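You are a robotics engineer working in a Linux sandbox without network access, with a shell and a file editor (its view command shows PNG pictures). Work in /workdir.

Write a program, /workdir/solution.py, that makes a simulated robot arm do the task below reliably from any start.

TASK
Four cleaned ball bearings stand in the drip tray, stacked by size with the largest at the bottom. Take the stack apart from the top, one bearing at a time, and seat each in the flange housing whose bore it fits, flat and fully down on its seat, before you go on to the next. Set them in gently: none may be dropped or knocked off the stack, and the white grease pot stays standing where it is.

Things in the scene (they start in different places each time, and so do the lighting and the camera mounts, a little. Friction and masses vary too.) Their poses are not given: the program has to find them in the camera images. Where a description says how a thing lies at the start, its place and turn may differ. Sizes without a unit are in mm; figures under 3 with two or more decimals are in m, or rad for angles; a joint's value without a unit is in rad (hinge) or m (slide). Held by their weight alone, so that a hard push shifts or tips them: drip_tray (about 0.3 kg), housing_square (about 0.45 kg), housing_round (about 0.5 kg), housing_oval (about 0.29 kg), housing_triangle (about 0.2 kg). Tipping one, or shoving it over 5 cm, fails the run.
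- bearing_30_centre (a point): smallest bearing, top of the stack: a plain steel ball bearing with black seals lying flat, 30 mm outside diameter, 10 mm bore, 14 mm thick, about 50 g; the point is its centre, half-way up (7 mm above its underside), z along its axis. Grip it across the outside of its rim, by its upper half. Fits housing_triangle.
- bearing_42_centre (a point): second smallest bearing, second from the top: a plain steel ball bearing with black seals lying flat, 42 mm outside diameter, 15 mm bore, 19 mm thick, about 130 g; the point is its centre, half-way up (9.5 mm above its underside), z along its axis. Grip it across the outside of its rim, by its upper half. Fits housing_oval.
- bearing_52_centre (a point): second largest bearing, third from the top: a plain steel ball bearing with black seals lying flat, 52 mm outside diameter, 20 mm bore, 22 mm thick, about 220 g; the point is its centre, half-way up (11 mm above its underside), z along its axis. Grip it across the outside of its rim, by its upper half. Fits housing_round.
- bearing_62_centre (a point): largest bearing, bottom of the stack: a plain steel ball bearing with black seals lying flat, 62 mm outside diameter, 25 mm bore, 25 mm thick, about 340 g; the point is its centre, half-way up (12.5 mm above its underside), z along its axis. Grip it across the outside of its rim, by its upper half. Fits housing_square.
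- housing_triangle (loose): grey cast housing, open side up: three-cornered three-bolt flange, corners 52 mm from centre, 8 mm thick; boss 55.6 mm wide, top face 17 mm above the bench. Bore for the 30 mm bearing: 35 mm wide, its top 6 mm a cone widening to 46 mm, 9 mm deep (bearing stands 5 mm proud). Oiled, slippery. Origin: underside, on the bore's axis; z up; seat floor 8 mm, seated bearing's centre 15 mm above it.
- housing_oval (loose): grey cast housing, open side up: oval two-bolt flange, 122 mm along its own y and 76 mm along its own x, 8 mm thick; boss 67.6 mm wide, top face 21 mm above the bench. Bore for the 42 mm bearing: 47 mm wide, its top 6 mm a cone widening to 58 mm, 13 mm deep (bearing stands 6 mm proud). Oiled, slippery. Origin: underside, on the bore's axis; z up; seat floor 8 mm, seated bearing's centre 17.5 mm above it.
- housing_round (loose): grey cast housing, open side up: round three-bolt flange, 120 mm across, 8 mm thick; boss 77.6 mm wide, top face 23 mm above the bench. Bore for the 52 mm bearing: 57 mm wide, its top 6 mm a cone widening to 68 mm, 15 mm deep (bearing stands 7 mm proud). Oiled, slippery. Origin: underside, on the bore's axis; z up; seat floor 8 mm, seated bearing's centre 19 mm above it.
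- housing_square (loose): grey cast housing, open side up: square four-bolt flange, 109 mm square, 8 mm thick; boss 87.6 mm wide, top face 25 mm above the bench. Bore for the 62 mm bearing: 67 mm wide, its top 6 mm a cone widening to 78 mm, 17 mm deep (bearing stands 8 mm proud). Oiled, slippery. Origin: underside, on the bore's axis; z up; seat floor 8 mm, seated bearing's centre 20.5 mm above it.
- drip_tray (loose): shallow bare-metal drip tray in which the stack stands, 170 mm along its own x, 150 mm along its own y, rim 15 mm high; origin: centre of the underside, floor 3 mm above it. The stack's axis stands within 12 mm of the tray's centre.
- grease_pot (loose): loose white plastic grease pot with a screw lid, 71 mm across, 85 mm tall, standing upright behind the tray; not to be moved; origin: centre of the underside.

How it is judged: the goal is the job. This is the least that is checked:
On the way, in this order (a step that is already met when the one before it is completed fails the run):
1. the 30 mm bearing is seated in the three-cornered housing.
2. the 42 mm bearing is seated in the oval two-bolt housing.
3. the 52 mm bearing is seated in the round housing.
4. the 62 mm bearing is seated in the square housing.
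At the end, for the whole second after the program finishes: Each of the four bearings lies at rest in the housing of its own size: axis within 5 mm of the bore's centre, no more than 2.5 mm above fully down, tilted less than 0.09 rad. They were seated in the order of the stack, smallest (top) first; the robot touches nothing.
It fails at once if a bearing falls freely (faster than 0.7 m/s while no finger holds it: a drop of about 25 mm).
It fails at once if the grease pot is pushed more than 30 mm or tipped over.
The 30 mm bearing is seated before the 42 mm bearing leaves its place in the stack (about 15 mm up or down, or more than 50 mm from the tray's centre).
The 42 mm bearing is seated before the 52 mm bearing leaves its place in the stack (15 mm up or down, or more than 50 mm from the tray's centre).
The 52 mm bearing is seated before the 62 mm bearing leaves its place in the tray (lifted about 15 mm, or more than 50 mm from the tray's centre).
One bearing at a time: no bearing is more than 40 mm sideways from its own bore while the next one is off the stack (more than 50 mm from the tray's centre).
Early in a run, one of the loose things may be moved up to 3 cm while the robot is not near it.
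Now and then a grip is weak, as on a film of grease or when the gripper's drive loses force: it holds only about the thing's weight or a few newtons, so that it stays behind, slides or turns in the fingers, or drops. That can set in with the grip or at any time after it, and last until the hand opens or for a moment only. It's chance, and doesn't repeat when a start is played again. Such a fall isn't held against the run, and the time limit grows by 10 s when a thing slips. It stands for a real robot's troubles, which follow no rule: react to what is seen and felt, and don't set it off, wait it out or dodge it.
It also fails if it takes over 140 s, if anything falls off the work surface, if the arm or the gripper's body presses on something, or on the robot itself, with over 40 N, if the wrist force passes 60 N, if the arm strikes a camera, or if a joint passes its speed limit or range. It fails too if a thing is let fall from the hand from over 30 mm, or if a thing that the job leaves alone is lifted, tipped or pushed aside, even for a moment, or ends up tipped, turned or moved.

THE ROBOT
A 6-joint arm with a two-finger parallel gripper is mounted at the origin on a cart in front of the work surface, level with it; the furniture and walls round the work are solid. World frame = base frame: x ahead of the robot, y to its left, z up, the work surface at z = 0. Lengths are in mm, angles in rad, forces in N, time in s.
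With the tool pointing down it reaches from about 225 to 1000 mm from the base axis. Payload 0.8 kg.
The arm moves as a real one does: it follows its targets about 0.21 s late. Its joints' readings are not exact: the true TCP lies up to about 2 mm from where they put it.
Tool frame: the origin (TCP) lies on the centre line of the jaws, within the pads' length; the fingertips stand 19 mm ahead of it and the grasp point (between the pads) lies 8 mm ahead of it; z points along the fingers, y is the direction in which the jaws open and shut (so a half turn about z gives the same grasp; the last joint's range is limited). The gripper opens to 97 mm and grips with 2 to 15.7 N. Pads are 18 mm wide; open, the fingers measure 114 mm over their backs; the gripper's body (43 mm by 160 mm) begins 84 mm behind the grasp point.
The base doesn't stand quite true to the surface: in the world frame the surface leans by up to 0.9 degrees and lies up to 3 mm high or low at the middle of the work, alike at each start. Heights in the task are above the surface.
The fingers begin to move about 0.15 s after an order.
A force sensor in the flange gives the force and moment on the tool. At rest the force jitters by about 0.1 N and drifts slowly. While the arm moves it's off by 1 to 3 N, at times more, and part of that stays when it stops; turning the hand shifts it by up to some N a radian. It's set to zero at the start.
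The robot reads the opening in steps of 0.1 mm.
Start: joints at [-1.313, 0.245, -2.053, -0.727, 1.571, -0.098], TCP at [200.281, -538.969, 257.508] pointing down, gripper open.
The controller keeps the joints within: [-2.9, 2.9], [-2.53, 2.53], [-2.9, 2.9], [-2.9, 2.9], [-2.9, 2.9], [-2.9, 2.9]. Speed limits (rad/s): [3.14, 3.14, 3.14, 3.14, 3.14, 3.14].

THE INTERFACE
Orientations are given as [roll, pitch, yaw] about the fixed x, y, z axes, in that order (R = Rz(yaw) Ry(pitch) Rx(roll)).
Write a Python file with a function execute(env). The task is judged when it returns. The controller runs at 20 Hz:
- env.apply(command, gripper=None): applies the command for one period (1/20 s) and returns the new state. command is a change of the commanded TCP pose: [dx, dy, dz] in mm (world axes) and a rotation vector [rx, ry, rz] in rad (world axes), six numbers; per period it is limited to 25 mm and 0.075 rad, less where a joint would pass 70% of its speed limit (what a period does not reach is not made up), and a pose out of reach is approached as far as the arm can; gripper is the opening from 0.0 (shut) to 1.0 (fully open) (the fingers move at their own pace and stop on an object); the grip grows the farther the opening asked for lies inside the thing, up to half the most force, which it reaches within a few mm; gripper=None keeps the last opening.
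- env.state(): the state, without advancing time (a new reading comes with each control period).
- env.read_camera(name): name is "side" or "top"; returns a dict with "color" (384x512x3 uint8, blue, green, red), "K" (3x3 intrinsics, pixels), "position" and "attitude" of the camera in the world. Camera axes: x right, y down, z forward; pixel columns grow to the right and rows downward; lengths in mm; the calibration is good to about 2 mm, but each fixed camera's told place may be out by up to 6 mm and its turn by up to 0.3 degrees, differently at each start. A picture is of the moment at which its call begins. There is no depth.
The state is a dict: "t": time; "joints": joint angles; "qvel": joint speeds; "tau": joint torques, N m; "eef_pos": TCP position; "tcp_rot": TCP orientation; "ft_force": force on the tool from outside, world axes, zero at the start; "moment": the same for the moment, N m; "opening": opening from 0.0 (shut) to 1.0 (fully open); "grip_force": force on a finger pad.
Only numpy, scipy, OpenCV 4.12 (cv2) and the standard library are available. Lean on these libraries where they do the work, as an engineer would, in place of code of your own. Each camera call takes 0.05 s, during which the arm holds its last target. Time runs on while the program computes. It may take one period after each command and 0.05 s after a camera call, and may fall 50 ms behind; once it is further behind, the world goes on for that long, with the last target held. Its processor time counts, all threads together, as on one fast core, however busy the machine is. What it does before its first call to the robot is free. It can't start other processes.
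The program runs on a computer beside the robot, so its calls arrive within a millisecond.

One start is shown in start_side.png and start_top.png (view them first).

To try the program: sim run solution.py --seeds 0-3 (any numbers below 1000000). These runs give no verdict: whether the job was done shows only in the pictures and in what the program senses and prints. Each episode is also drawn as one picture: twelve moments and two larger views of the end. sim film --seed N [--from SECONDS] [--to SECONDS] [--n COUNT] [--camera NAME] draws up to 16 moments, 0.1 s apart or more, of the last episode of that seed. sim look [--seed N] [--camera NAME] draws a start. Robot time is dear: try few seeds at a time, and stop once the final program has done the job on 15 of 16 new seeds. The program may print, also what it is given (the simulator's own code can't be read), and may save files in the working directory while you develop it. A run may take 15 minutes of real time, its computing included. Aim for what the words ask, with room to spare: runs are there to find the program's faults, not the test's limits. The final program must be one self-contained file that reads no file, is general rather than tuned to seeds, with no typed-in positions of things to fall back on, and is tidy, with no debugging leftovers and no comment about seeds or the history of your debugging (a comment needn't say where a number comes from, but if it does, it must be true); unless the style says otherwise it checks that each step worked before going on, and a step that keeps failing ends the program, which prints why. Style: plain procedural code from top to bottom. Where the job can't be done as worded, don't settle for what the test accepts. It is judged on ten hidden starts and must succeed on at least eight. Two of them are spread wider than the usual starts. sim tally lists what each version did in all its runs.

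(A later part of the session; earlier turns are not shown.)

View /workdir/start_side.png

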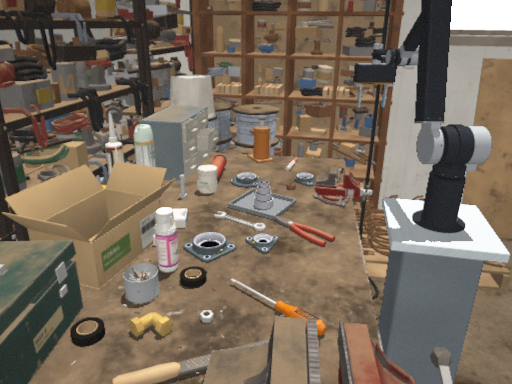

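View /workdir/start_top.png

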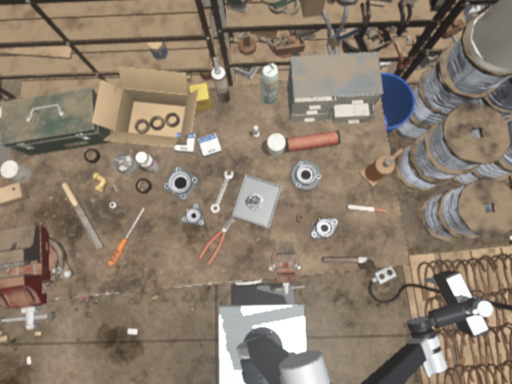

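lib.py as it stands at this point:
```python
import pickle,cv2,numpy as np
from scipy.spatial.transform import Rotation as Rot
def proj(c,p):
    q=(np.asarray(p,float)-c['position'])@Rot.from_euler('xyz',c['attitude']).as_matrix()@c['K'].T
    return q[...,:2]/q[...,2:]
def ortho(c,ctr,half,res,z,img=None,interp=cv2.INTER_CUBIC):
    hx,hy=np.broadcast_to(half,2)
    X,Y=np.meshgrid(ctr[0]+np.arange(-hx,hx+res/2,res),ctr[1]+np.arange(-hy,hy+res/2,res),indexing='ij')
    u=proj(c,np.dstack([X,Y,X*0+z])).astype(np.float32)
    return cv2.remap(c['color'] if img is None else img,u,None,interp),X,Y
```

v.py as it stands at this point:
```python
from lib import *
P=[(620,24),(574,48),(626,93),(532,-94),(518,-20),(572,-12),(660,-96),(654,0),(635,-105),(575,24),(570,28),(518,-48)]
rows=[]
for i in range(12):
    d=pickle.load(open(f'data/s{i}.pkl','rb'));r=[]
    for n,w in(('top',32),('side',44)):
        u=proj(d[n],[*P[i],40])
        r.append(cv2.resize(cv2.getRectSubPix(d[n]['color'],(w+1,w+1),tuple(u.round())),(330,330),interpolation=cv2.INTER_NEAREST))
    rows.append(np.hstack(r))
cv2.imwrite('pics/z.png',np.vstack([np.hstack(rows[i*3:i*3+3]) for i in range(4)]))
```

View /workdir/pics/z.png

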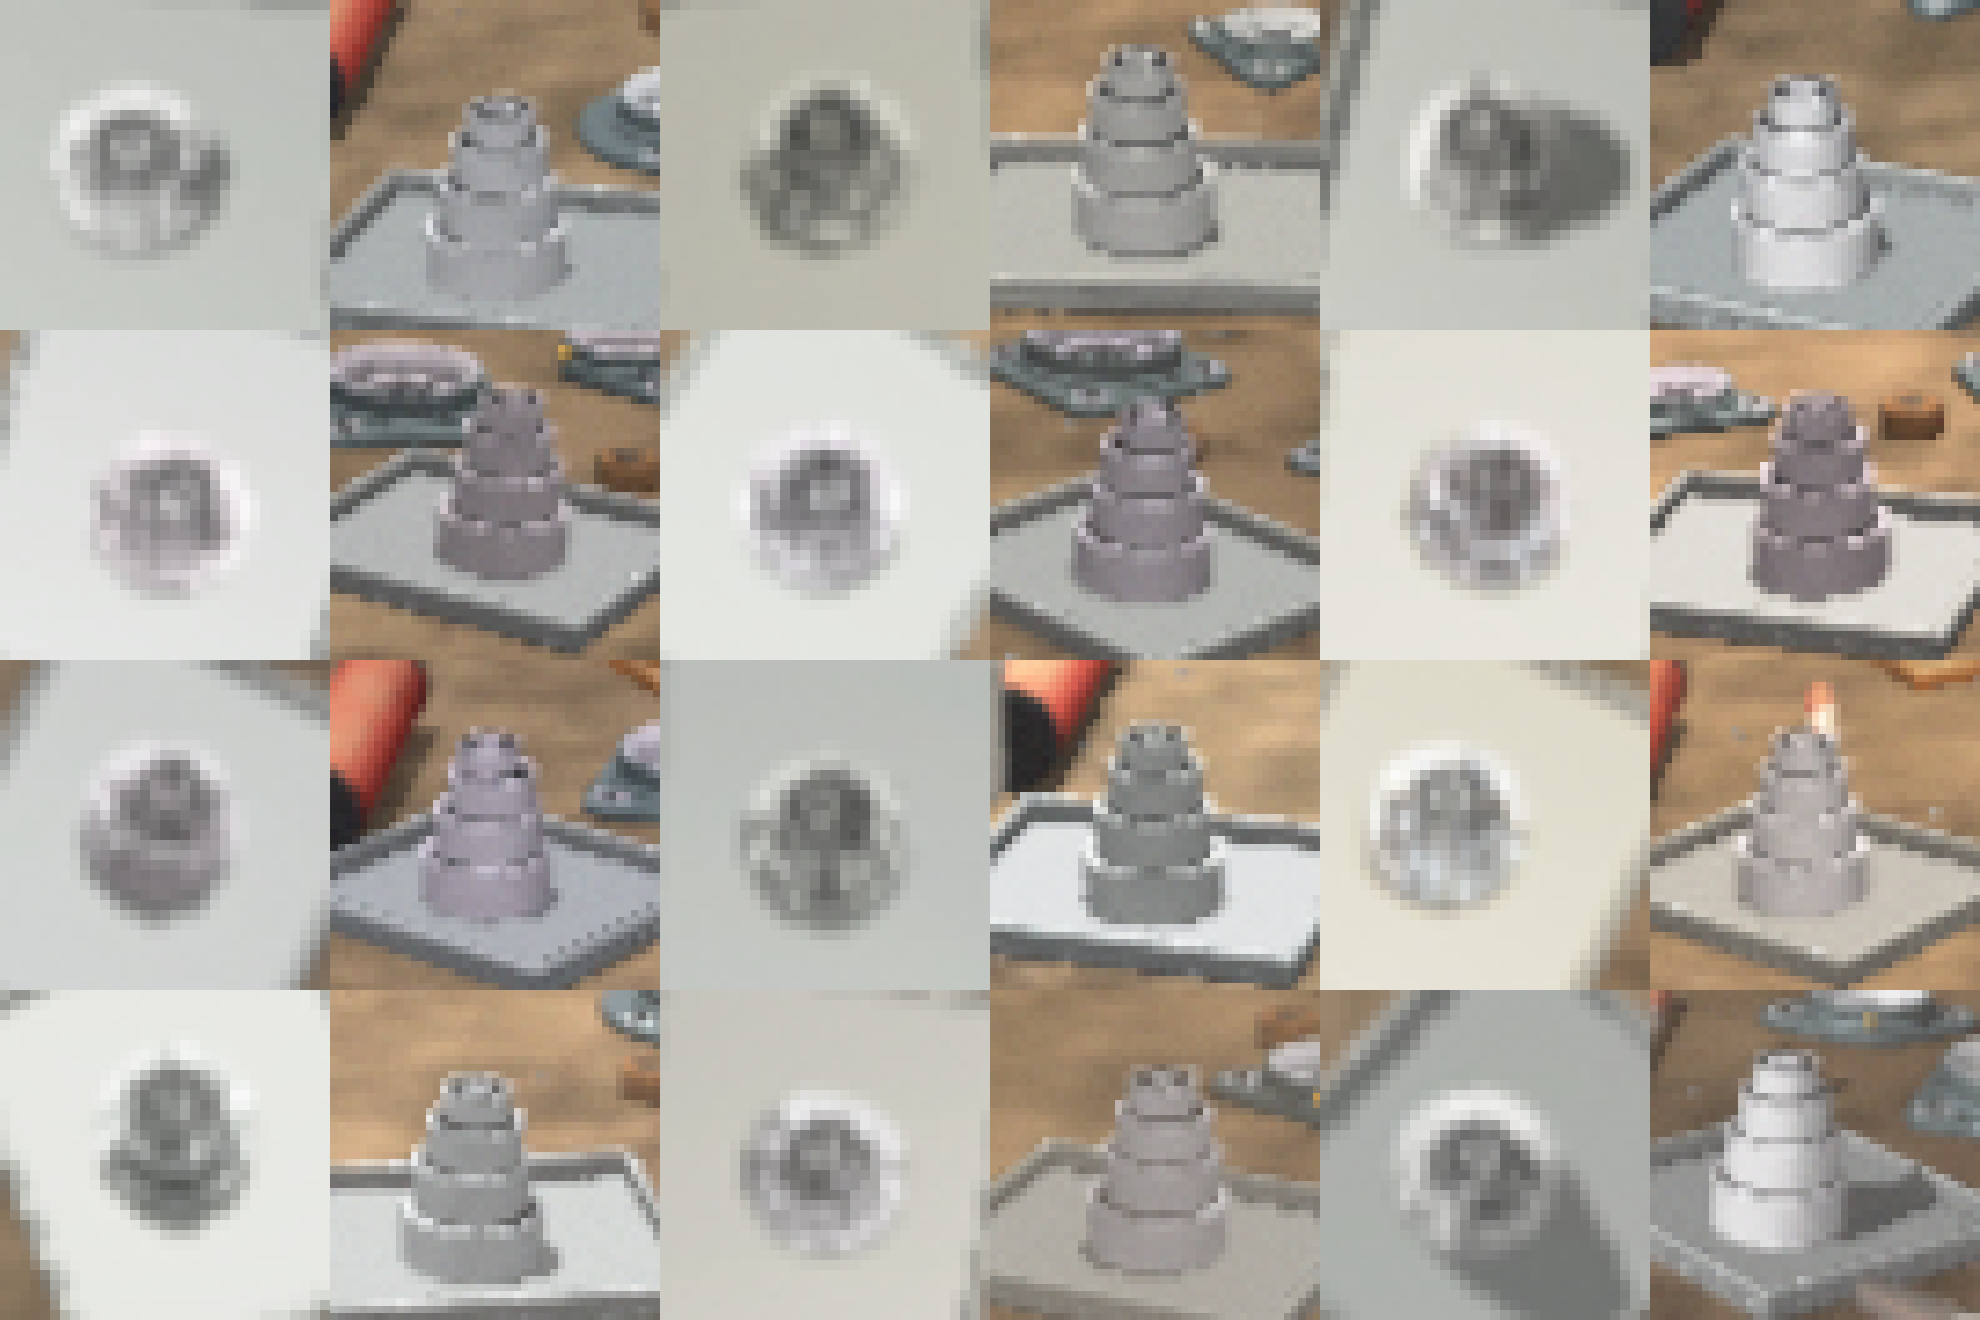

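```bash
cd /workdir; cat > v.py <<'E'
from lib import *
shots,log=pickle.load(open('ex1.pkl','rb'))
# side view rectified on the near face of the body (jaws along x => near face at y+21.5)
out=[]
for k in (5,6,7,8):
    s=shots[k];c=s['side'];p=s['s']['eef_pos']
    r=[]
    for dy in (21.5,9):
        Z,X=np.meshgrid(np.arange(200,-40,-.5),np.arange(100,-100,-.5),indexing='ij')
        u=proj(c,np.dstack([p[0]+X,X*0+p[1]+dy,p[2]+Z])).astype(np.float32)
        im=cv2.remap(c['color'],u,None,cv2.INTER_LINEAR); r.append(im)
        g=im[...,0].astype(float)
        if dy>10:
            pr=g[:,80:120].mean(1)+g[:,280:320].mean(1); d=np.gradient(pr)
            print('top',Z[100+d[100:160].argmin(),0],'bottom',Z[220+d[220:280].argmax(),0])
        elif k in(6,7):
            pr=g[:,190:210].mean(1); d=np.gradient(pr); print('tip',Z[410+d[410:470].argmin(),0])
    out.append(r[0])
t=[]
for i in range(12):
    d=pickle.load(open(f'data/s{i}.pkl','rb')); p=d['s']['eef_pos']
    t.append(ortho(d['top'],p,(100,100),200/265,p[2]+135)[0][:266,:266])
t=np.vstack([np.hstack(t[:6]),np.hstack(t[6:])])
cv2.imwrite('pics/z.png',np.vstack([np.hstack(out)[:,:t.shape[1]],t]))
E
python3 v.py
```

View /workdir/pics/z.png

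```text
top 143.5 bottom 75.0
top 143.5 bottom 70.5
tip -25.5
top 145.5 bottom 75.0
tip -25.5
top 146.0 bottom 75.0
```

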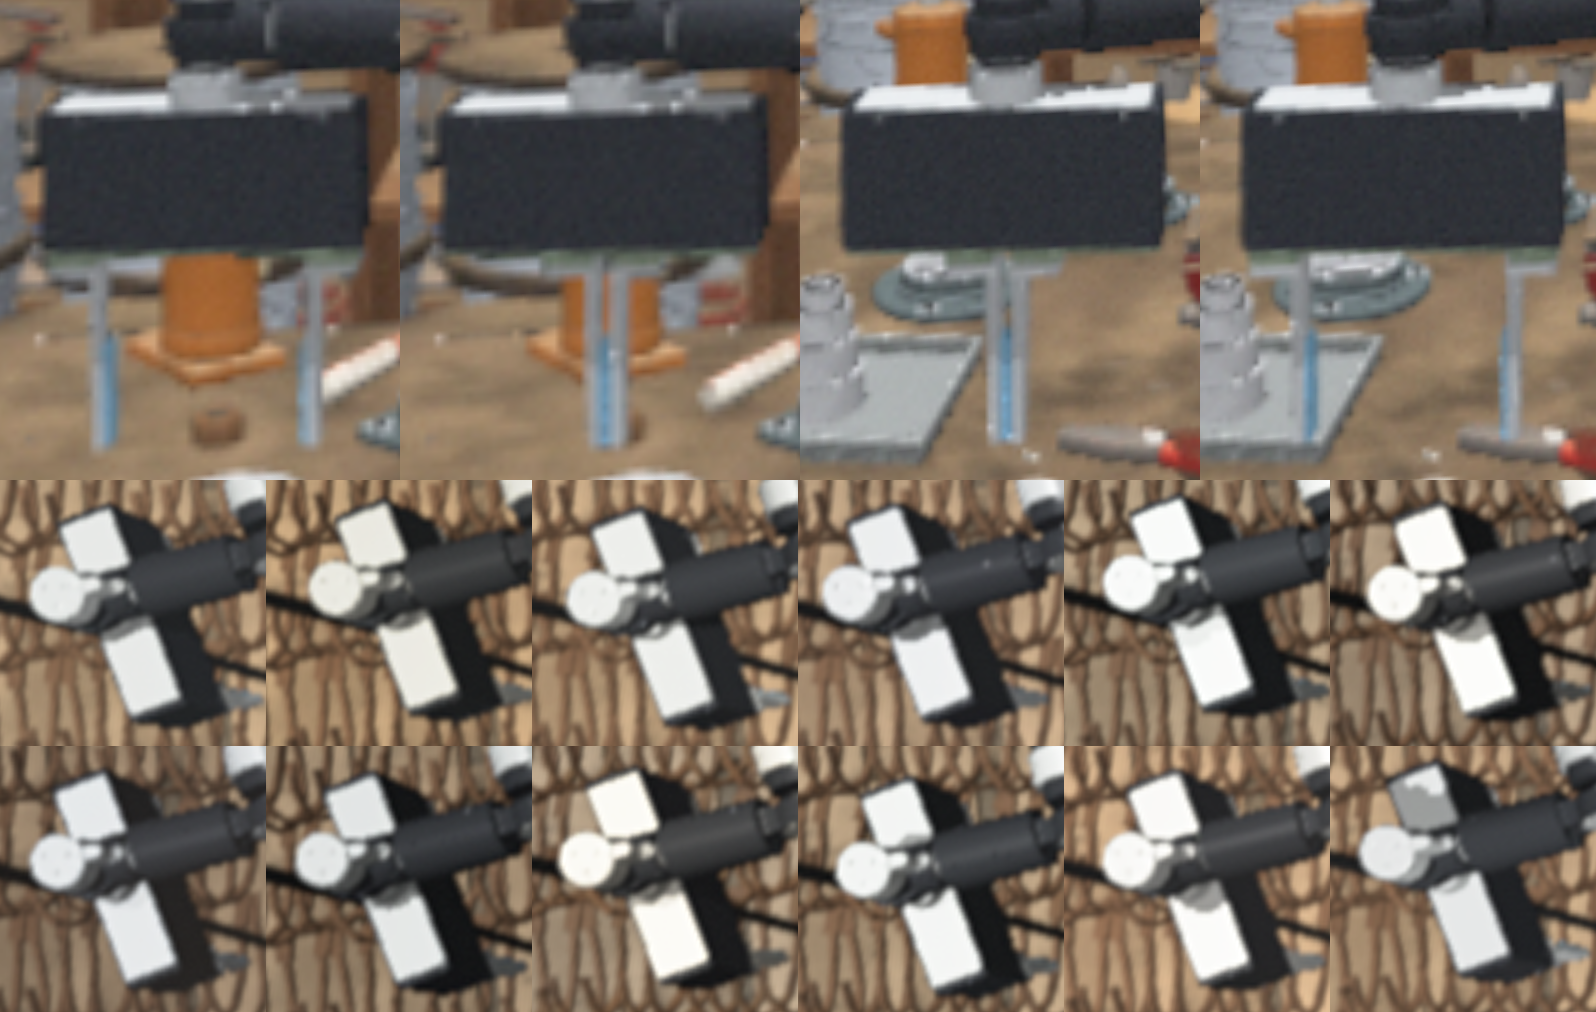

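```bash
cd /workdir; cat > solution.py <<'E'
"""Unstack four ball bearings and seat each in its flange housing."""
from types import SimpleNamespace as Record

import cv2
import numpy as np
from scipy.optimize import least_squares
from scipy.spatial.transform import Rotation

cv2.setNumThreads(1)

PARTS = [
    Record(dia=30, bore=10, thick=14, housing="three-cornered", boss=55.6, top=17, hole=9.0),
    Record(dia=42, bore=15, thick=19, housing="oval", boss=67.6, top=21, hole=13.0),
    Record(dia=52, bore=20, thick=22, housing="round", boss=77.6, top=23, hole=17.5),
    Record(dia=62, bore=25, thick=25, housing="square", boss=87.6, top=25, hole=22.0),
]
SEAT_FLOOR = 8.0
TRAY_FLOOR = 3.0
RATE = 20
JAW = 97.0
TIP = 19.0
PLATE_BACK, PLATE_HALF = 151.0, (20.5, 76.0)
PARK = np.array([310.0, 0.0, 170.0])


class Failure(Exception):
    pass


def project(cam, points):
    q = (points - cam.pos) @ cam.rot @ cam.K.T
    return q[..., :2] / q[..., 2:]


def corrected(shot, fix):
    rot = Rotation.from_rotvec(fix[3:]) * Rotation.from_euler("xyz", shot["attitude"])
    return Record(K=shot["K"], pos=shot["position"] + fix[:3], rot=rot.as_matrix(), image=shot["color"])


def sample(cam, points):
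    return cv2.remap(cam.image, project(cam, points).astype(np.float32), None, cv2.INTER_CUBIC).astype(np.float32)


def grid(half, step):
    hx, hy = np.broadcast_to(half, 2)
    nx, ny = int(hx / step), int(hy / step)
    return np.moveaxis(np.mgrid[-nx:nx + 1, -ny:ny + 1], 0, -1) * step


def plan_view(cam, centre, half, step, z):
    xy = grid(half, step) + centre
    return sample(cam, np.dstack([xy, np.full(xy.shape[:2], z)])), xy


def peak(score):
    return np.unravel_index(np.argmax(score), score.shape)


def match(grey, template, mask):
    """Correlation and contrast of the template at every pixel."""
    w = mask.astype(np.float32) / mask.sum()
    t = template - (w * template).sum()
    t = (t / np.sqrt((w * t * t).sum())).astype(np.float32)
    grey = grey - grey.mean()
    contrast = cv2.filter2D(grey, -1, w * t)
    spread = cv2.filter2D(grey * grey, -1, w) - cv2.filter2D(grey, -1, w) ** 2
    return contrast / np.sqrt(np.maximum(spread, 0) + 15 ** 2), contrast


def find_housing(cam, part, centre, half, step, z0=0):
    view, xy = plan_view(cam, centre, np.add(half, part.boss / 2), step, SEAT_FLOOR + z0)
    r = np.linalg.norm(grid(part.boss / 2, step), axis=2)
    template = cv2.GaussianBlur(np.clip((r - part.hole) / step + .5, 0, 1), (0, 0), 3 / step)
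    score, _ = match(view.mean(2), template, r < part.boss / 2 - 5)
    score[(abs(xy - centre) > half).any(2)] = -1
    return xy[peak(score)], score.max()


def find_tray(cam):
    view, xy = plan_view(cam, (560, 0), (380, 560), 4, TRAY_FLOOR)
    blueness = view[..., 0] / (view[..., 2] + 1)
    bare = ((blueness > 1.2 * np.median(blueness)) & (view.mean(2) > 70)).astype(np.float32)
    r = np.linalg.norm(grid(150, 4), axis=2)
    inner, outer = r < 85, (r > 120) & (r < 150)
    score = cv2.filter2D(bare, -1, inner / inner.sum() - outer / outer.sum())
    score[(abs(xy - (560, 0)) > (240, 420)).any(2)] = -1
    return xy[peak(score)], score.max()


def find_stack(cam, parts, centre, half, z):
    step = 0.5
    g = grid(42, step)
    lean = (centre - cam.pos[:2]) / (cam.pos[2] - z)
    template = np.full(g.shape[:2], 200.0, np.float32)
    depth = sum(p.thick for p in parts)
    for p in reversed(parts):
        for d in np.linspace(depth, depth - p.thick, 6):
            r = np.linalg.norm(g + lean * d, axis=2) * (1 + d / (cam.pos[2] - z))
            template[r < p.dia / 2] = 150
        depth -= p.thick
        across = (2 * r - p.bore) / (p.dia - p.bore)
        template[across < 1] = 250
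        template[(across > .28) & (across < .72)] = 40
        template[across < 0] = 150
    template = cv2.GaussianBlur(template, (0, 0), 2.6 / step)
    view, xy = plan_view(cam, centre, half + 42, step, z)
    score, _ = match(view.mean(2), template, np.linalg.norm(g, axis=2) < parts[0].dia / 2 + 12)
    score[(abs(xy - centre) > half).any(2)] = -1
    return xy[peak(score)], score.max()


def find_plate(cam, state):
    """The middle of the hand's top plate: where the joints put it, its pixel, and its size error."""
    step = 0.5
    axes = Rotation.from_euler("xyz", state["tcp_rot"]).as_matrix().T
    told = state["eef_pos"] - PLATE_BACK * axes[2]
    g = grid((50, 105), step)
    blue = cv2.GaussianBlur(sample(cam, told + g @ axes[:2])[..., 0], (0, 0), 2)
    slopes = np.gradient(blue, step)
    k = grid(np.add(PLATE_HALF, 1), step)
    scores = []
    for axis, stretch in ((0, (abs(k[..., 1]) > 50) & (abs(k[..., 1]) < 70)), (1, abs(k[..., 0]) < 14)):
        for side in (-1, 1):
            edge = stretch & (abs(k[..., axis] - side * PLATE_HALF[axis]) < step / 2)
            scores.append(cv2.filter2D(slopes[axis], -1, -side * edge / edge.sum()))
    total = np.sqrt(np.maximum(scores, 0)).sum(0)
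    total[(abs(g) > 22).any(2)] = 0
    i, j = peak(total)
    near = np.arange(-8, 9)
    shifts = np.array([near[np.argmax(s[i + near, j] if n < 2 else s[i, j + near])]
                       for n, s in enumerate(scores)]).reshape(2, 2) * step
    seen = told + (g[i, j] + shifts.mean(1)) @ axes[:2]
    return told, project(cam, seen), shifts[:, 1] - shifts[:, 0], seen - told


def look(rob):
    return corrected(rob.env.read_camera("top"), rob.fix)


def calibrate(rob):
    shot = rob.env.read_camera("top")
    told, pixel, size, off = find_plate(corrected(shot, rob.fix), rob.env.state())
    print("plate", told.round(0), size, off.round(1))
    if abs(size).max() > 3:
        return
    rob.sightings.append((told, pixel))
    points, pixels = map(np.array, zip(*rob.sightings))
    spread = np.array([4, 4, 4, .003, .003, .003])
    rob.fix = spread * least_squares(
        lambda f: np.r_[(project(corrected(shot, f * spread), points) - pixels).ravel() / 0.25, f], np.zeros(6)).x


def tick(rob, pos=None, yaw=None):
    pos = rob.pos if pos is None else np.array(pos, float)
    yaw = rob.yaw if yaw is None else yaw
    state = rob.env.apply(np.r_[pos - rob.pos, 0, 0, yaw - rob.yaw], rob.jaw / JAW)
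    rob.pos, rob.yaw = pos, yaw
    return state


def wait(rob, seconds):
    return [tick(rob) for _ in range(round(seconds * RATE))]


def move(rob, pos, yaw=None, speed=450):
    start, start_yaw = rob.pos, rob.yaw
    shift = np.array(pos, float) - start
    turn = 0 if yaw is None else yaw - start_yaw
    length = np.linalg.norm(shift)
    seconds = max(1.5 * length / speed, 1.5 * abs(turn) / 1.4, np.sqrt(6 * length / 1500), 0.1)
    for u in np.linspace(0, 1, int(np.ceil(seconds * RATE)) + 1)[1:]:
        u = u * u * (3 - 2 * u)
        tick(rob, start + u * shift, start_yaw + u * turn)


def settle(rob):
    wait(rob, 0.55)


def force(states):
    return np.mean([s["ft_force"] for s in states], axis=0)


def feel_down(rob, lowest, limit=3.0, speed=7):
    zero = force(wait(rob, 0.25))
    while rob.pos[2] > lowest:
        state = tick(rob, rob.pos - (0, 0, speed / RATE))
        if (state["ft_force"] - zero)[2] > limit:
            tick(rob, np.r_[rob.pos[:2], state["eef_pos"][2]])
            states = wait(rob, 0.5)
            return states[-1]["eef_pos"][2], force(states[-3:]) - zero
    return None, None


def set_jaw(rob, width):
    seconds = 0.35 + abs(rob.env.state()["opening"] * JAW - width) / 140
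    rob.jaw = min(max(width, 0), JAW)
    wait(rob, seconds)


def bearing_yaw(xy):
    return np.arctan2(xy[1], xy[0])


def execute(env):
    rob = Record(env=env, pos=np.zeros(3), yaw=0.0, jaw=JAW, fix=np.zeros(6), sightings=[])
    state = wait(rob, 0.4)[-1]
    rob.pos, rob.yaw = state["eef_pos"].copy(), state["tcp_rot"][2]
    calibrate(rob)
    rob.jaw = 0
    for spot in ((470, -300, 150), (470, 280, 150), PARK):
        move(rob, spot, bearing_yaw(spot))
        settle(rob)
        calibrate(rob)
    cam = look(rob)
    tray, s = find_tray(cam)
    print("tray", tray, s)
    top = 83
    xy = tray
    for n, part in enumerate(PARTS):
        cam = look(rob)
        xy, s = find_stack(cam, PARTS[n:], xy, 30, top)
        seat, s2 = find_housing(cam, part, np.array([520, 0]), (270, 520), 2)
        seat, s2 = find_housing(cam, part, seat, 4, 0.5)
        print(env.state()["t"], "stack", xy, s, "seat", seat, s2)
        yaw = bearing_yaw(xy)
        across = yaw + np.pi / 2
        if n == 0:
            move(rob, (*xy, top + TIP + 30), across)
            move(rob, (*xy, top + TIP + 10))
            settle(rob)
            z, f = feel_down(rob, top + TIP - 10)
            top = z - TIP
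            print("top", top, f)
            move(rob, (*xy, top + TIP + 5))
            wait(rob, .2)
            set_jaw(rob, part.dia + 22)
        else:
            rob.jaw = part.dia + 22
            move(rob, (*xy, top + TIP + 30), across)
            wait(rob, .2)
        depth = SEAT_FLOOR + part.thick - part.top - 0.5
        move(rob, (*xy, top + TIP - depth))
        settle(rob)
        for w in np.arange(part.dia + 12, part.dia - 4, -1.5):
            rob.jaw = w
            tick(rob)
        print("pinch", [(round(s["opening"] * JAW, 1), round(s["grip_force"], 1)) for s in wait(rob, .3)][-1])
        set_jaw(rob, part.dia + 16)
        move(rob, rob.pos, yaw)
        wait(rob, .3)
        for w in np.arange(part.dia + 12, part.dia - 12, -1.5):
            rob.jaw = w
            tick(rob)
        print("grip", [(round(s["opening"] * JAW, 1), round(s["grip_force"], 1)) for s in wait(rob, .3)][-1])
        look(rob)
        hang = TIP - depth + part.thick
        z = max(rob.pos[2] + 12, hang + 48)
        move(rob, (*xy, z))
        move(rob, (*seat, z), bearing_yaw(seat), 300)
        move(rob, (*seat, hang + part.top + 8))
        settle(rob)
        calibrate(rob)
        z, f = feel_down(rob, hang + SEAT_FLOOR - 10)
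        print(env.state()["t"], "seat", None if z is None else z - hang - SEAT_FLOOR, f, env.state()["opening"] * JAW)
        set_jaw(rob, part.dia + 12)
        move(rob, (*seat, 150))
        move(rob, PARK, 0)
        settle(rob)
        top -= part.thick
    look(rob)
E
cat > wrap_tail.py <<'E'

_execute = execute
def execute(env):
    import pickle, time, sys
    f = open('logs/new_%d_%d.pkl' % (time.time()*1000, np.random.default_rng().integers(1e6)), 'wb')
    class Proxy:
        def state(self): return env.state()
        def apply(self, c, gripper=None):
            s = env.apply(c, gripper); pickle.dump(('s', s, np.array(c), gripper), f); f.flush(); return s
        def read_camera(self, n):
            s = env.state(); c = env.read_camera(n); pickle.dump(('c', s, c, n), f); f.flush(); return c
    print('LOG', f.name)
    _execute(Proxy())
E
cat > go.sh <<'E'
#!/bin/bash
# usage: go.sh seeds [program]
mkdir -p logs; cat ${2:-solution.py} wrap_tail.py > dev.py
sim run dev.py --seeds $1 > last.txt 2>&1
awk '/^seed [0-9]+:/{s=$2; sub(":","",s)} /LOG logs/{system("mv " $2 " logs/" s ".pkl")}' last.txt
grep -v "LOG logs" last.txt
E
chmod +x go.sh
cat >> lib.py <<'E'
def load(n):
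    S=[];C=[]
    with open(f'logs/{n}.pkl','rb') as f:
        while True:
            try: r=pickle.load(f)
            except Exception: break
            if r[0]=='s': S.append(dict(r[1],cmd=r[2],g=r[3]))
            else: C.append((r[1],r[2]))
    return S,C
E
cat > v.py <<'E'
from lib import *
import solution as s,time
np.set_printoptions(suppress=True,precision=2)
for i in range(12):
    d=pickle.load(open(f'data/s{i}.pkl','rb')); cam=s.corrected(d['top'],np.zeros(6))
    t=time.time()
    print(i,s.find_plate(cam,d['s'])[2:],end=' ')
    tr=s.find_tray(cam); print(tr,s.find_stack(cam,s.PARTS,tr[0],30,83))
    print('   ',[s.find_housing(cam,p,np.array([520,0]),(270,520),2) for p in s.PARTS],time.time()-t)
E
python3 v.py | sed 's/np.float32//g; s/array//g'
```

```text
0 (([-1., -2.]), ([ 2.22, -0.24, -0.  ])) (([616,  28]), (0.86716014)) (([620.5,  35. ]), (0.74702924))
    [(([360, 370]), (0.9061037)), (([540, 262]), (0.90679693)), (([ 568, -156]), (0.9596865)), (([ 450, -322]), (0.95243126))] 0.2554128170013428
1 (([-1. , -2.5]), ([-2.08,  7.76,  0.02])) (([572,  44]), (0.91671056)) (([582.5,  45. ]), (0.78715324))
    [(([ 558, -174]), (0.918075)), (([536, 384]), (0.9400249)), (([360, 366]), (0.94357955)), (([ 446, -272]), (0.9188925))] 0.2686882019042969
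2 (([-0.5, -1.5]), ([ 4.12, -0.33, -0.  ])) (([620,  92]), (0.95084435)) (([630.5,  90. ]), (0.70530987))
    [(([ 632, -250]), (0.9084932)), (([610, 374]), (0.8185143)), (([ 438, -224]), (0.93155736)), (([472, 324]), (0.8553019))] 0.2417919635772705
3 (([ 0. , -0.5]), ([ 1.27, -7.  , -0.01])) (([ 532, -100]), (0.97192985)) (([527.5, -98.5]), (0.77669775))
    [(([564, 396]), (0.9008626)), (([ 514, -386]), (0.8991257)), (([370, 262]), (0.9089196)), (([ 618, -286]), (0.9321446))] 0.24872636795043945
4 (([ 0. , -1.5]), ([-5.31,  4.96,  0.01])) (([520, -20]), (0.96270835)) (([516., -21.]), (0.8134171))
    [(([ 424, -202]), (0.92445457)), (([378, 238]), (0.9227975)), (([580, 358]), (0.9389852)), (([ 586, -284]), (0.9514624))] 0.2548673152923584
5 (([ 0. , -1.5]), ([-0.64,  2.43,  0.01])) (([576, -16]), (0.9685746)) (([570., -18.]), (0.8041284))
    [(([ 680, -212]), (0.9086429)), (([450, 292]), (0.92250323)), (([570, 334]), (0.9433091)), (([ 480, -270]), (0.9236346))] 0.24961280822753906
6 (([-0.5, -1. ]), ([ 1.65, -4.45, -0.01])) (([660, -92]), (0.9114584)) (([663.5, -96.5]), (0.79961866))
    [(([ 440, -190]), (0.88523185)), (([628, 266]), (0.8947671)), (([464, 216]), (0.93081266)), (([ 596, -270]), (0.9192351))] 0.2559216022491455
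7 (([-0.5, -2.5]), ([ 2.54, -0.39, -0.  ])) (([660,  -4]), (0.95028514)) (([655. ,  -0.5]), (0.79917926))
    [(([ 556, -168]), (0.89622575)), (([414, 382]), (0.90970653)), (([570, 206]), (0.9197134)), (([ 438, -422]), (0.921516))] 0.2339940071105957
8 (([ 0., -1.]), ([-0.83, -3.51, -0.01])) (([636, -92]), (0.9670066)) (([638. , -92.5]), (0.7697675))
    [(([532, 304]), (0.9369469)), (([ 520, -406]), (0.93174464)), (([ 414, -278]), (0.9539924)), (([614, 186]), (0.9539959))] 0.26984739303588867
9 (([ 0. , -1.5]), ([6.33, 2.35, 0.  ])) (([584,  12]), (0.95668864)) (([588. ,  21.5]), (0.79984236))
    [(([ 438, -220]), (0.91121095)), (([610, 362]), (0.9070544)), (([ 534, -322]), (0.92929244)), (([322, 398]), (0.9341762))] 0.24837017059326172
10 (([ 0. , -1.5]), ([0.94, 2.48, 0.  ])) (([564,  28]), (0.9288378)) (([564. ,  27.5]), (0.75561714))
    [(([ 458, -278]), (0.91657305)), (([ 522, -180]), (0.92003375)), (([614, 360]), (0.948692)), (([410, 280]), (0.94413817))] 0.26212048530578613
11 (([-1.5, -1.5]), ([-5.65, -1.3 ,  0.  ])) (([512, -52]), (0.94426537)) (([512.5, -48. ]), (0.71788627))
    [(([518, 210]), (0.87766254)), (([ 518, -342]), (0.91088045)), (([476, 388]), (0.8950829)), (([ 420, -234]), (0.9251911))] 0.2520322799682617
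```

```bash
cd /workdir; sed -i 's/(20.5, 76.0)/(20.0, 75.0)/' solution.py; ./go.sh 0-1 | sed 's/np.float64//g'
```

```text
seed 0: ran (80.85 s)
  peaks (forces smoothed over 0.04 s; joint_speed as a share of its limit): {'wrist_N': 8.27, 'joint_speed': 0.43}
  printed:
    plate [ 200. -539.  408.] [0. 0.] [ 2.2 -0.2 -0. ]
    plate [ 470. -301.  302.] [1.5 0.5] [1.3 0.6 0. ]
    plate [470. 279. 302.] [2.5 2. ] [1.3 0.2 0. ]
    plate [311.  -0. 322.] [2. 0.] [0.5 0.5 0. ]
    tray [612  28] 0.86638165
    6.75 stack [615.5  34. ] 0.7467794 seat [355.5 367. ] 0.91177726
    top 82.8247436656593 [-1.09713367  0.33082932  5.34298873]
    pinch (28.7, 7.9)
    grip (28.9, 7.9)
    plate [356. 367. 206.] [2.  2.5] [0.2 0.5 0. ]
    24.65 seat 4.836919462883955 [-0.68362658 -1.43804304  7.49241263] 28.985480530240263
    27.65 stack [615.5  33. ] 0.61436385 seat [544.5 274. ] 0.9150753
    pinch (41.1, 7.8)
    grip (40.9, 7.8)
    plate [545. 274. 214.] [2.5 1.5] [0.1 0.3 0. ]
    41.3 seat 2.8263536322854748 [-0.53074021  1.49630444  6.2053615 ] 40.883450704225346
    44.3 stack [616.5  33.5] 0.7426712 seat [ 563. -157.] 0.9609324
    pinch (51.4, 7.9)
    grip (51.5, 7.8)
    plate [ 563. -157.  218.] [2. 0.] [0. 0. 0.]
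    58.35 seat -0.5779493816684678 [-1.02859403  0.70213057  8.90717176] 51.51567937033969
    61.2 stack [617.5  33. ] 0.82840526 seat [ 447.  -321.5] 0.9597597
    pinch (61.5, 7.9)
    grip (61.5, 7.8)
    plate [ 447. -322.  221.] [1.5 0.5] [-0.1  0.3  0. ]
    76.6 seat -0.3746348216403774 [ 0.604952   -0.12828068  9.33424758] 61.515037282518634
seed 1: ran (81.1 s)
  peaks (forces smoothed over 0.04 s; joint_speed as a share of its limit): {'wrist_N': 8.42, 'joint_speed': 0.43}
  printed:
    plate [ 200. -539.  408.] [ 0.  -0.5] [-2.1  7.8  0. ]
    plate [ 470. -301.  302.] [1.5 0. ] [-0.8  1.1 -0. ]
    plate [470. 279. 302.] [1.5 0. ] [-0.7  0.7 -0. ]
    plate [311.  -0. 322.] [ 1.5 -0.5] [ 0.2  0.3 -0. ]
    tray [576  36] 0.91468203
    6.75 stack [586.5  36.5] 0.7878741 seat [ 553.5 -200.5] 0.9296187
    top 83.09218987631303 [-0.66620832 -0.23326497  6.09469614]
    pinch (28.7, 7.9)
    grip (28.9, 7.9)
    plate [ 554. -201.  206.] [1.5 0.5] [0.3 0.1 0. ]
    24.4 seat -0.699281993512713 [-0.07075857  1.06306556  5.58532291] 28.858906379453185
    27.3 stack [585.5  36. ] 0.62126976 seat [541.  375.5] 0.9430385
    pinch (41.1, 7.9)
    grip (41.3, 7.9)
    plate [541. 375. 214.] [1.5 0. ] [0.2 0.1 0. ]
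    41.3 seat 3.479436244195199 [0.9030118  0.60511381 7.73734581] 41.26317315658658
    44.55 stack [585.   35.5] 0.7255667 seat [365.5 358.5] 0.9528704
    pinch (51.4, 7.8)
    grip (51.4, 7.8)
    plate [366. 358. 217.] [1.5 0.5] [-0.  -0.4  0. ]
    58.85 seat 4.646159031877701 [0.74969509 0.19219318 8.6204974 ] 51.38910521955261
    61.8 stack [583.5  35.5] 0.81282663 seat [ 448.5 -280.5] 0.9219978
    pinch (61.5, 7.8)
    grip (61.5, 7.8)
    plate [ 448. -281.  221.] [1.5 0.5] [-0.1  0.3  0. ]
    76.95 seat -0.14171649816523768 [ 1.57108587 -1.04310749  9.7206864 ] 61.515037282518634
seed 0 drawn, picture: /workdir/pics/film_16_0.png
seed 1 drawn, picture: /workdir/pics/film_16_1.png
2 run
```

View /workdir/pics/film_16_0.png

```bash
cd /workdir; python3 -c "import matplotlib; print(matplotlib.__version__)"; cat > tr.py <<'E'
from lib import *
import sys
np.set_printoptions(suppress=True,precision=2,floatmode='fixed')
S,C=load(sys.argv[1]); a,b=map(float,sys.argv[2:4]); k=int(sys.argv[4]) if len(sys.argv)>4 else 1
for s in [s for s in S if a<=s['t']<=b][::k]: print('%.2f'%s['t'],s['eef_pos'],s['cmd'][:3],s['ft_force'],s['moment']*10,'%.1f %.1f %.1f'%(s['g']*97,s['opening']*97,s['grip_force']))
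E
python3 tr.py 0 22.3 25.6; python3 tr.py 0 15.8 19.5 2
```

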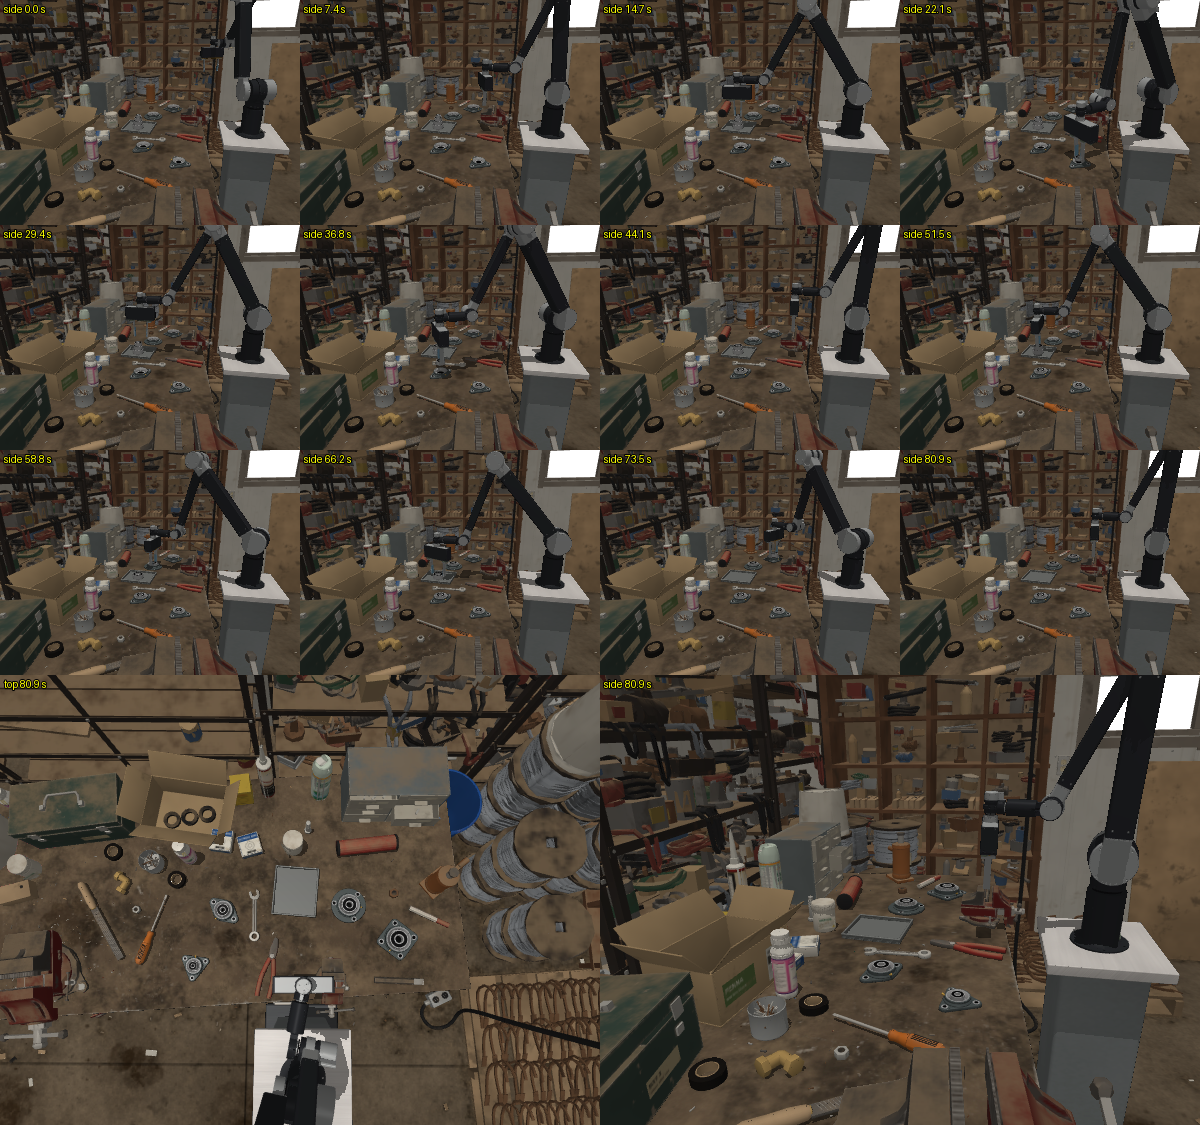

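```text
22.30 [355.65 366.59  53.53] [ 0.00  0.00 -0.35] [-9.02 -8.80 -0.51] [-3.09  2.93  1.09] 19.5 28.9 7.8
22.35 [355.64 366.57  53.20] [ 0.00  0.00 -0.35] [-9.11 -8.67 -0.55] [-3.14  3.02  1.18] 19.5 28.9 7.8
22.40 [355.62 366.57  52.86] [ 0.00  0.00 -0.35] [-9.24 -8.75 -0.36] [-2.93  3.02  1.10] 19.5 28.9 7.8
22.45 [355.61 366.56  52.51] [ 0.00  0.00 -0.35] [-8.93 -8.86 -0.27] [-3.10  3.02  0.98] 19.5 28.9 7.8
22.50 [355.61 366.56  52.16] [ 0.00  0.00 -0.35] [-8.97 -9.05 -0.37] [-3.07  3.05  1.15] 19.5 28.9 7.8
22.55 [355.61 366.55  51.81] [ 0.00  0.00 -0.35] [-9.09 -9.33 -0.84] [-3.19  2.96  1.29] 19.5 28.9 7.8
22.60 [355.61 366.55  51.47] [ 0.00  0.00 -0.35] [-9.34 -9.17 -0.32] [-3.19  3.19  1.17] 19.5 28.9 7.8
22.65 [355.60 366.55  51.12] [ 0.00  0.00 -0.35] [-9.26 -9.59 -0.44] [-3.34  3.26  1.30] 19.5 28.9 7.8
22.70 [355.60 366.55  50.78] [ 0.00  0.00 -0.35] [-9.00 -9.32 -0.75] [-3.33  3.01  1.20] 19.5 28.9 7.8
22.75 [355.60 366.55  50.43] [ 0.00  0.00 -0.35] [-8.84 -9.27 -0.79] [-3.26  3.08  1.29] 19.5 28.9 7.8
22.80 [355.60 366.55  50.08] [ 0.00  0.00 -0.35] [-8.82 -8.96 -0.72] [-2.99  2.95  1.32] 19.5 28.9 7.8
22.85 [355.60 366.54  49.73] [ 0.00  0.00 -0.35] [-8.78 -8.90 -0.54] [-3.13  2.84  1.21] 19.5 28.9 7.8
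22.90 [355.60 366.54  49.38] [ 0.00  0.00 -0.35] [-9.00 -8.89 -0.32] [-3.05  3.10  1.28] 19.5 28.9 7.8
22.95 [355.59 366.55  49.03] [ 0.00  0.00 -0.35] [-9.19 -9.07 -0.31] [-2.93  3.01  1.33] 19.5 28.9 7.8
23.00 [355.59 366.54  48.68] [ 0.00  0.00 -0.35] [-9.25 -9.73 -0.04] [-3.22  3.15  1.10] 19.5 28.9 7.8
23.05 [355.58 366.53  48.33] [ 0.00  0.00 -0.35] [-9.51 -9.89  0.23] [-3.16  3.18  1.37] 19.5 28.9 7.8
23.10 [355.58 366.53  47.98] [ 0.00  0.00 -0.35] [-9.24 -9.61 -0.10] [-3.26  3.16  1.27] 19.5 28.9 7.8
23.15 [355.57 366.53  47.63] [ 0.00  0.00 -0.35] [-9.02 -9.54 -0.50] [-3.32  3.07  1.25] 19.5 28.9 7.8
23.20 [355.56 366.52  47.27] [ 0.00  0.00 -0.35] [-9.82 -9.30 -0.36] [-3.19  3.24  1.31] 19.5 28.9 7.8
23.25 [355.56 366.51  46.92] [ 0.00  0.00 -0.35] [-9.41 -9.40 -0.20] [-3.20  3.13  1.22] 19.5 28.9 7.8
23.30 [355.55 366.51  46.57] [ 0.00  0.00 -0.35] [-9.31 -9.19 -0.17] [-3.14  3.15  1.08] 19.5 28.9 7.8
23.35 [355.54 366.50  46.22] [ 0.00  0.00 -0.35] [-9.10 -9.15 -0.43] [-3.27  3.10  1.23] 19.5 28.9 7.8
23.40 [355.54 366.49  45.86] [ 0.00  0.00 -0.35] [-9.25 -9.35 -0.29] [-3.24  3.09  1.38] 19.5 28.9 7.8
23.45 [355.53 366.49  45.51] [ 0.00  0.00 -0.35] [-9.52 -9.26 -0.28] [-3.17  3.03  1.28] 19.5 28.9 7.8
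23.50 [355.52 366.48  45.15] [ 0.00  0.00 -0.35] [-9.22 -8.96 -0.42] [-3.18  3.29  1.21] 19.5 28.9 7.8
23.55 [355.51 366.48  44.80] [ 0.00  0.00 -0.35] [-8.97 -9.28 -0.11] [-3.21  3.07  1.15] 19.5 28.9 7.8
23.60 [355.50 366.47  44.44] [ 0.00  0.00 -0.35] [-8.79 -9.58 -0.43] [-3.31  2.98  1.23] 19.5 28.9 7.8
23.65 [355.49 366.45  44.09] [ 0.00  0.00 -0.35] [ -9.53 -10.15  -0.44] [-3.37  3.27  1.22] 19.5 28.9 7.8
23.70 [355.48 366.45  43.74] [ 0.00  0.00 -0.35] [-9.67 -9.83  0.10] [-3.29  3.27  1.22] 19.5 28.9 7.8
23.75 [355.47 366.44  43.38] [ 0.00  0.00 -0.35] [-9.72 -9.57 -0.44] [-3.28  3.13  1.32] 19.5 28.9 7.8
23.80 [355.46 366.43  43.03] [ 0.00  0.00 -0.35] [-9.10 -9.63 -0.42] [-3.34  3.31  1.28] 19.5 28.9 7.8
23.85 [355.46 366.42  42.67] [ 0.00  0.00 -0.35] [-9.01 -9.48 -0.54] [-3.11  3.12  1.22] 19.5 28.9 7.8
23.90 [355.44 366.41  42.32] [ 0.00  0.00 -0.35] [-9.08 -9.46 -0.66] [-3.23  3.13  1.45] 19.5 28.9 7.8
23.95 [355.43 366.41  41.96] [ 0.00  0.00 -0.35] [-8.87 -9.46 -0.80] [-3.29  3.05  1.17] 19.5 28.9 7.8
24.00 [355.41 366.40  41.60] [ 0.00  0.00 -0.35] [-9.60 -9.69 -0.80] [-3.28  3.13  1.34] 19.5 28.9 7.8
24.05 [355.56 366.52  41.45] [ 0.00  0.00 -0.35] [-9.32 -9.53  1.83] [-3.66  3.55  1.26] 19.5 29.0 7.9
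24.10 [355.73 366.66  41.40] [ 0.00  0.00 -0.35] [ -9.44 -10.07   4.21] [-4.13  3.97  1.16] 19.5 29.0 7.9
24.15 [355.86 366.77  41.35] [0.00 0.00 2.60] [ -9.61 -10.18   6.78] [-4.40  4.65  1.22] 19.5 29.0 7.9
24.20 [355.93 366.82  41.33] [0.00 0.00 0.00] [ -9.47 -10.39   6.99] [-4.44  4.48  1.43] 19.5 29.0 7.9
24.25 [355.93 366.82  41.33] [0.00 0.00 0.00] [ -9.50 -10.33   7.16] [-4.58  4.52  1.13] 19.5 29.0 7.9
24.30 [355.93 366.83  41.34] [0.00 0.00 0.00] [ -9.46 -10.54   7.02] [-4.49  4.62  1.20] 19.5 29.0 7.9
24.35 [355.93 366.83  41.34] [0.00 0.00 0.00] [ -9.46 -10.32   6.88] [-4.54  4.50  1.29] 19.5 29.0 7.9
24.40 [355.93 366.83  41.33] [0.00 0.00 0.00] [ -9.58 -10.50   6.90] [-4.58  4.45  1.19] 19.5 29.0 7.9
24.45 [355.93 366.82  41.33] [0.00 0.00 0.00] [ -9.44 -10.48   6.88] [-4.61  4.51  1.14] 19.5 29.0 7.9
24.50 [355.93 366.83  41.34] [0.00 0.00 0.00] [ -9.59 -10.57   6.97] [-4.56  4.44  1.19] 19.5 29.0 7.9
24.55 [355.94 366.83  41.33] [0.00 0.00 0.00] [ -9.35 -10.54   6.80] [-4.53  4.68  1.19] 19.5 29.0 7.9
24.60 [355.94 366.83  41.34] [0.00 0.00 0.00] [ -9.47 -10.36   7.02] [-4.47  4.50  1.24] 19.5 29.0 7.9
24.65 [355.93 366.83  41.34] [0.00 0.00 0.00] [ -9.77 -10.42   7.16] [-4.46  4.50  1.32] 19.5 29.0 7.9
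24.70 [355.94 366.83  41.34] [0.00 0.00 0.00] [ -9.67 -10.40   6.77] [-4.44  4.73  1.25] 42.0 29.0 7.9
24.75 [355.93 366.83  41.33] [0.00 0.00 0.00] [ -9.70 -10.45   7.05] [-4.46  4.49  1.25] 42.0 29.0 7.9
24.80 [355.93 366.83  41.33] [0.00 0.00 0.00] [ -9.47 -10.03   7.05] [-4.57  4.66  1.21] 42.0 29.0 7.9
24.85 [355.42 366.41  40.81] [0.00 0.00 0.00] [ -9.38 -10.31  -0.78] [-3.58  3.44  1.29] 42.0 32.1 0.0
24.90 [355.31 366.31  40.67] [0.00 0.00 0.00] [-9.23 -9.74 -0.13] [-3.35  3.14  1.22] 42.0 37.7 0.0
24.95 [355.30 366.28  40.66] [0.00 0.00 0.00] [-8.85 -9.86  0.28] [-3.36  2.95  1.33] 42.0 40.5 0.2
25.00 [355.27 366.25  40.63] [0.00 0.00 0.00] [ -9.04 -10.01   1.33] [-3.65  2.70  1.25] 42.0 41.5 0.8
25.05 [355.26 366.24  40.62] [0.00 0.00 0.00] [ -8.47 -10.20   1.89] [-3.64  2.52  1.34] 42.0 41.8 1.1
25.10 [355.26 366.22  40.61] [0.00 0.00 0.00] [ -8.55 -10.33   2.47] [-3.40  2.13  1.31] 42.0 41.9 1.3
25.15 [355.25 366.21  40.60] [0.00 0.00 1.58] [ -8.25 -10.11   2.85] [-3.32  1.96  1.07] 42.0 42.0 1.6
25.20 [355.22 366.21  40.58] [0.00 0.00 4.43] [-8.07 -9.74  3.99] [-2.68  1.88  0.86] 42.0 42.0 2.2
25.25 [354.84 365.92  40.67] [0.00 0.00 6.81] [ -8.47 -10.45   0.32] [-2.96  2.74  1.11] 42.0 42.0 0.2
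25.30 [354.46 365.60  41.72] [0.00 0.00 8.71] [-9.49 -9.66 -0.41] [-3.06  3.20  1.25] 42.0 42.0 0.0
25.35 [354.46 365.60  44.77] [ 0.00  0.00 10.13] [-10.17  -9.58  -0.80] [-3.17  3.06  1.11] 42.0 42.0 0.0
25.40 [354.51 365.65  49.76] [ 0.00  0.00 11.08] [-9.31 -9.43 -0.55] [-3.47  3.12  1.47] 42.0 42.0 0.0
25.45 [354.54 365.67  56.47] [ 0.00  0.00 11.56] [-9.46 -9.37 -1.11] [-3.30  3.08  1.21] 42.0 42.0 0.0
25.50 [354.35 365.51  64.44] [ 0.00  0.00 11.56] [-8.71 -9.31 -0.79] [-2.90  3.18  1.31] 42.0 42.0 0.0
25.55 [353.87 365.12  73.36] [ 0.00  0.00 11.08] [ -8.55 -10.16  -1.14] [-3.24  2.99  1.11] 42.0 42.0 0.0
25.60 [353.08 364.48  82.89] [ 0.00  0.00 10.13] [ -8.36 -10.56  -1.10] [-3.16  3.00  1.31] 42.0 42.0 0.0
15.80 [615.31  33.62  97.95] [0.00 0.00 0.00] [ -7.18 -12.34  -0.18] [-4.56  2.37  1.62] 46.0 45.9 0.0
15.90 [615.31  33.62  97.94] [0.00 0.00 0.00] [ -7.41 -11.86  -0.39] [-4.02  2.64  1.21] 46.0 45.9 0.0
16.00 [615.31  33.62  97.95] [0.00 0.00 0.00] [ -8.59 -11.38   0.90] [-3.80  2.79  1.51] 46.0 45.9 0.0
16.10 [615.31  33.62  97.95] [0.00 0.00 0.00] [ -8.29 -10.50   0.01] [-3.58  3.06  1.35] 46.0 45.9 0.0
16.20 [615.31  33.62  97.95] [0.00 0.00 0.00] [ -9.37 -10.06  -0.56] [-3.20  3.20  1.29] 46.0 45.9 0.0
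16.30 [615.31  33.62  97.95] [0.00 0.00 0.00] [-9.13 -9.35 -0.42] [-3.26  3.45  1.20] 46.0 45.9 0.0
16.40 [615.31  33.62  97.94] [0.00 0.00 0.00] [-10.51  -8.19   0.18] [-2.74  3.21  1.26] 46.0 45.9 0.0
16.50 [615.31  33.62  97.94] [0.00 0.00 0.00] [-9.01 -6.16  0.06] [-2.27  3.14  0.85] 46.0 45.9 0.0
16.60 [615.31  33.62  97.95] [0.00 0.00 0.00] [-9.55 -5.65  0.17] [-1.71  3.27  0.79] 46.0 45.9 0.0
16.70 [615.31  33.62  97.95] [0.00 0.00 0.00] [-9.74 -4.25 -0.11] [-1.58  3.22  1.04] 46.0 45.9 0.0
16.80 [615.32  33.62  97.96] [0.00 0.00 0.00] [-8.33 -4.32 -0.14] [-1.58  2.90  0.65] 46.0 45.9 0.0
16.90 [615.31  33.62  97.95] [0.00 0.00 0.00] [-7.60 -4.36  0.23] [-1.56  2.67  0.58] 46.0 45.9 0.0
17.00 [615.31  33.62  97.94] [0.00 0.00 0.00] [-8.46 -4.58  0.10] [-1.50  2.95  0.74] 46.0 45.9 0.0
17.10 [615.32  33.62  97.95] [0.00 0.00 0.00] [-8.14 -3.67  0.61] [-1.24  2.92  0.73] 46.0 45.9 0.0
17.20 [615.32  33.62  97.95] [0.00 0.00 0.00] [-8.40 -4.08  0.27] [-1.30  2.96  0.59] 40.5 45.9 0.0
17.30 [615.31  33.62  97.95] [0.00 0.00 0.00] [-8.68 -4.10  0.13] [-1.29  2.76  0.81] 37.5 43.7 0.0
17.40 [615.31  33.62  97.95] [0.00 0.00 0.00] [-8.76 -4.14  0.25] [-1.50  2.95  0.82] 34.5 40.0 0.0
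17.50 [615.31  33.62  97.95] [0.00 0.00 0.00] [-8.70 -4.31  0.07] [-1.63  2.95  0.80] 31.5 36.8 0.0
17.60 [615.31  33.62  97.95] [0.00 0.00 0.00] [-8.61 -4.43 -0.18] [-1.47  2.89  0.68] 28.5 33.8 0.0
17.70 [615.31  33.62  97.95] [0.00 0.00 0.00] [-8.65 -4.24 -0.04] [-1.76  2.73  0.77] 25.5 30.9 0.0
17.80 [615.27  33.63  97.92] [0.00 0.00 0.00] [-8.74 -3.57  0.67] [-1.17  2.79  0.87] 22.5 28.9 7.9
17.90 [615.27  33.63  97.92] [0.00 0.00 0.00] [-8.81 -3.76  0.79] [-1.24  2.81  0.84] 19.5 28.9 7.9
18.00 [615.24  33.63  97.91] [0.00 0.00 0.00] [-8.43 -3.65  1.32] [-1.32  2.38  0.77] 19.5 28.9 7.9
18.10 [615.25  33.62  97.91] [0.00 0.00 0.00] [-8.29 -3.97  1.16] [-1.36  2.47  0.75] 19.5 28.9 7.9
18.20 [615.25  33.63  97.91] [0.00 0.00 0.00] [-8.44 -3.77  1.18] [-1.27  2.45  0.77] 19.5 28.9 7.9
18.35 [615.21  33.62  97.89] [0.00 0.00 2.98] [-8.21 -4.10  2.01] [-1.45  1.85  0.73] 19.5 29.0 7.9
18.45 [615.00  33.63  97.77] [0.00 0.00 2.98] [-7.67 -4.29  7.04] [-1.80  0.35  0.64] 19.5 29.0 7.9
18.55 [613.44  33.69  98.04] [-0.42  0.53  0.00] [-9.05 -3.54 -0.40] [-1.06  3.07  0.71] 19.5 28.9 7.8
18.65 [613.17  33.70 101.62] [-1.98  2.54  0.00] [-8.97 -3.22 -1.35] [-1.31  3.07  0.93] 19.5 28.9 7.8
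18.75 [613.93  34.46 106.21] [-3.40  4.35  0.00] [-8.69 -4.47 -0.58] [-1.67  3.07  0.80] 19.5 28.9 7.8
18.85 [612.81  38.83 109.54] [-4.65  5.96  0.00] [-8.21 -4.13 -0.85] [-1.96  2.68  0.82] 19.5 28.9 7.8
18.95 [606.25  46.97 110.12] [-5.75  7.37  0.00] [-8.09 -3.95 -1.30] [-1.83  2.56  0.85] 19.5 28.9 7.8
19.05 [596.89  58.36 110.01] [-6.69  8.57  0.00] [-8.42 -5.11 -0.76] [-1.71  2.64  0.71] 19.5 28.9 7.8
19.15 [585.82  72.53 110.03] [-7.48  9.58  0.00] [-9.16 -5.99 -0.24] [-1.75  2.84  0.83] 19.5 28.9 7.8
19.25 [573.04  89.08 110.08] [-8.11 10.38  0.00] [-10.22  -5.09  -0.44] [-1.60  2.79  0.72] 19.5 28.9 7.8
19.35 [558.75 107.58 110.11] [-8.58 10.99  0.00] [-8.94 -6.21 -2.74] [-1.87  3.12  0.86] 19.5 28.9 7.8
19.45 [543.21 127.70 110.15] [-8.89 11.39  0.00] [-9.81 -4.38 -0.20] [-1.86  2.98  0.78] 19.5 28.9 7.8
Traceback (most recent call last):
  File "<string>", line 1, in <module>
    import matplotlib; print(matplotlib.__version__)
    ^^^^^^^^^^^^^^^^^
ModuleNotFoundError: No module named 'matplotlib'
```

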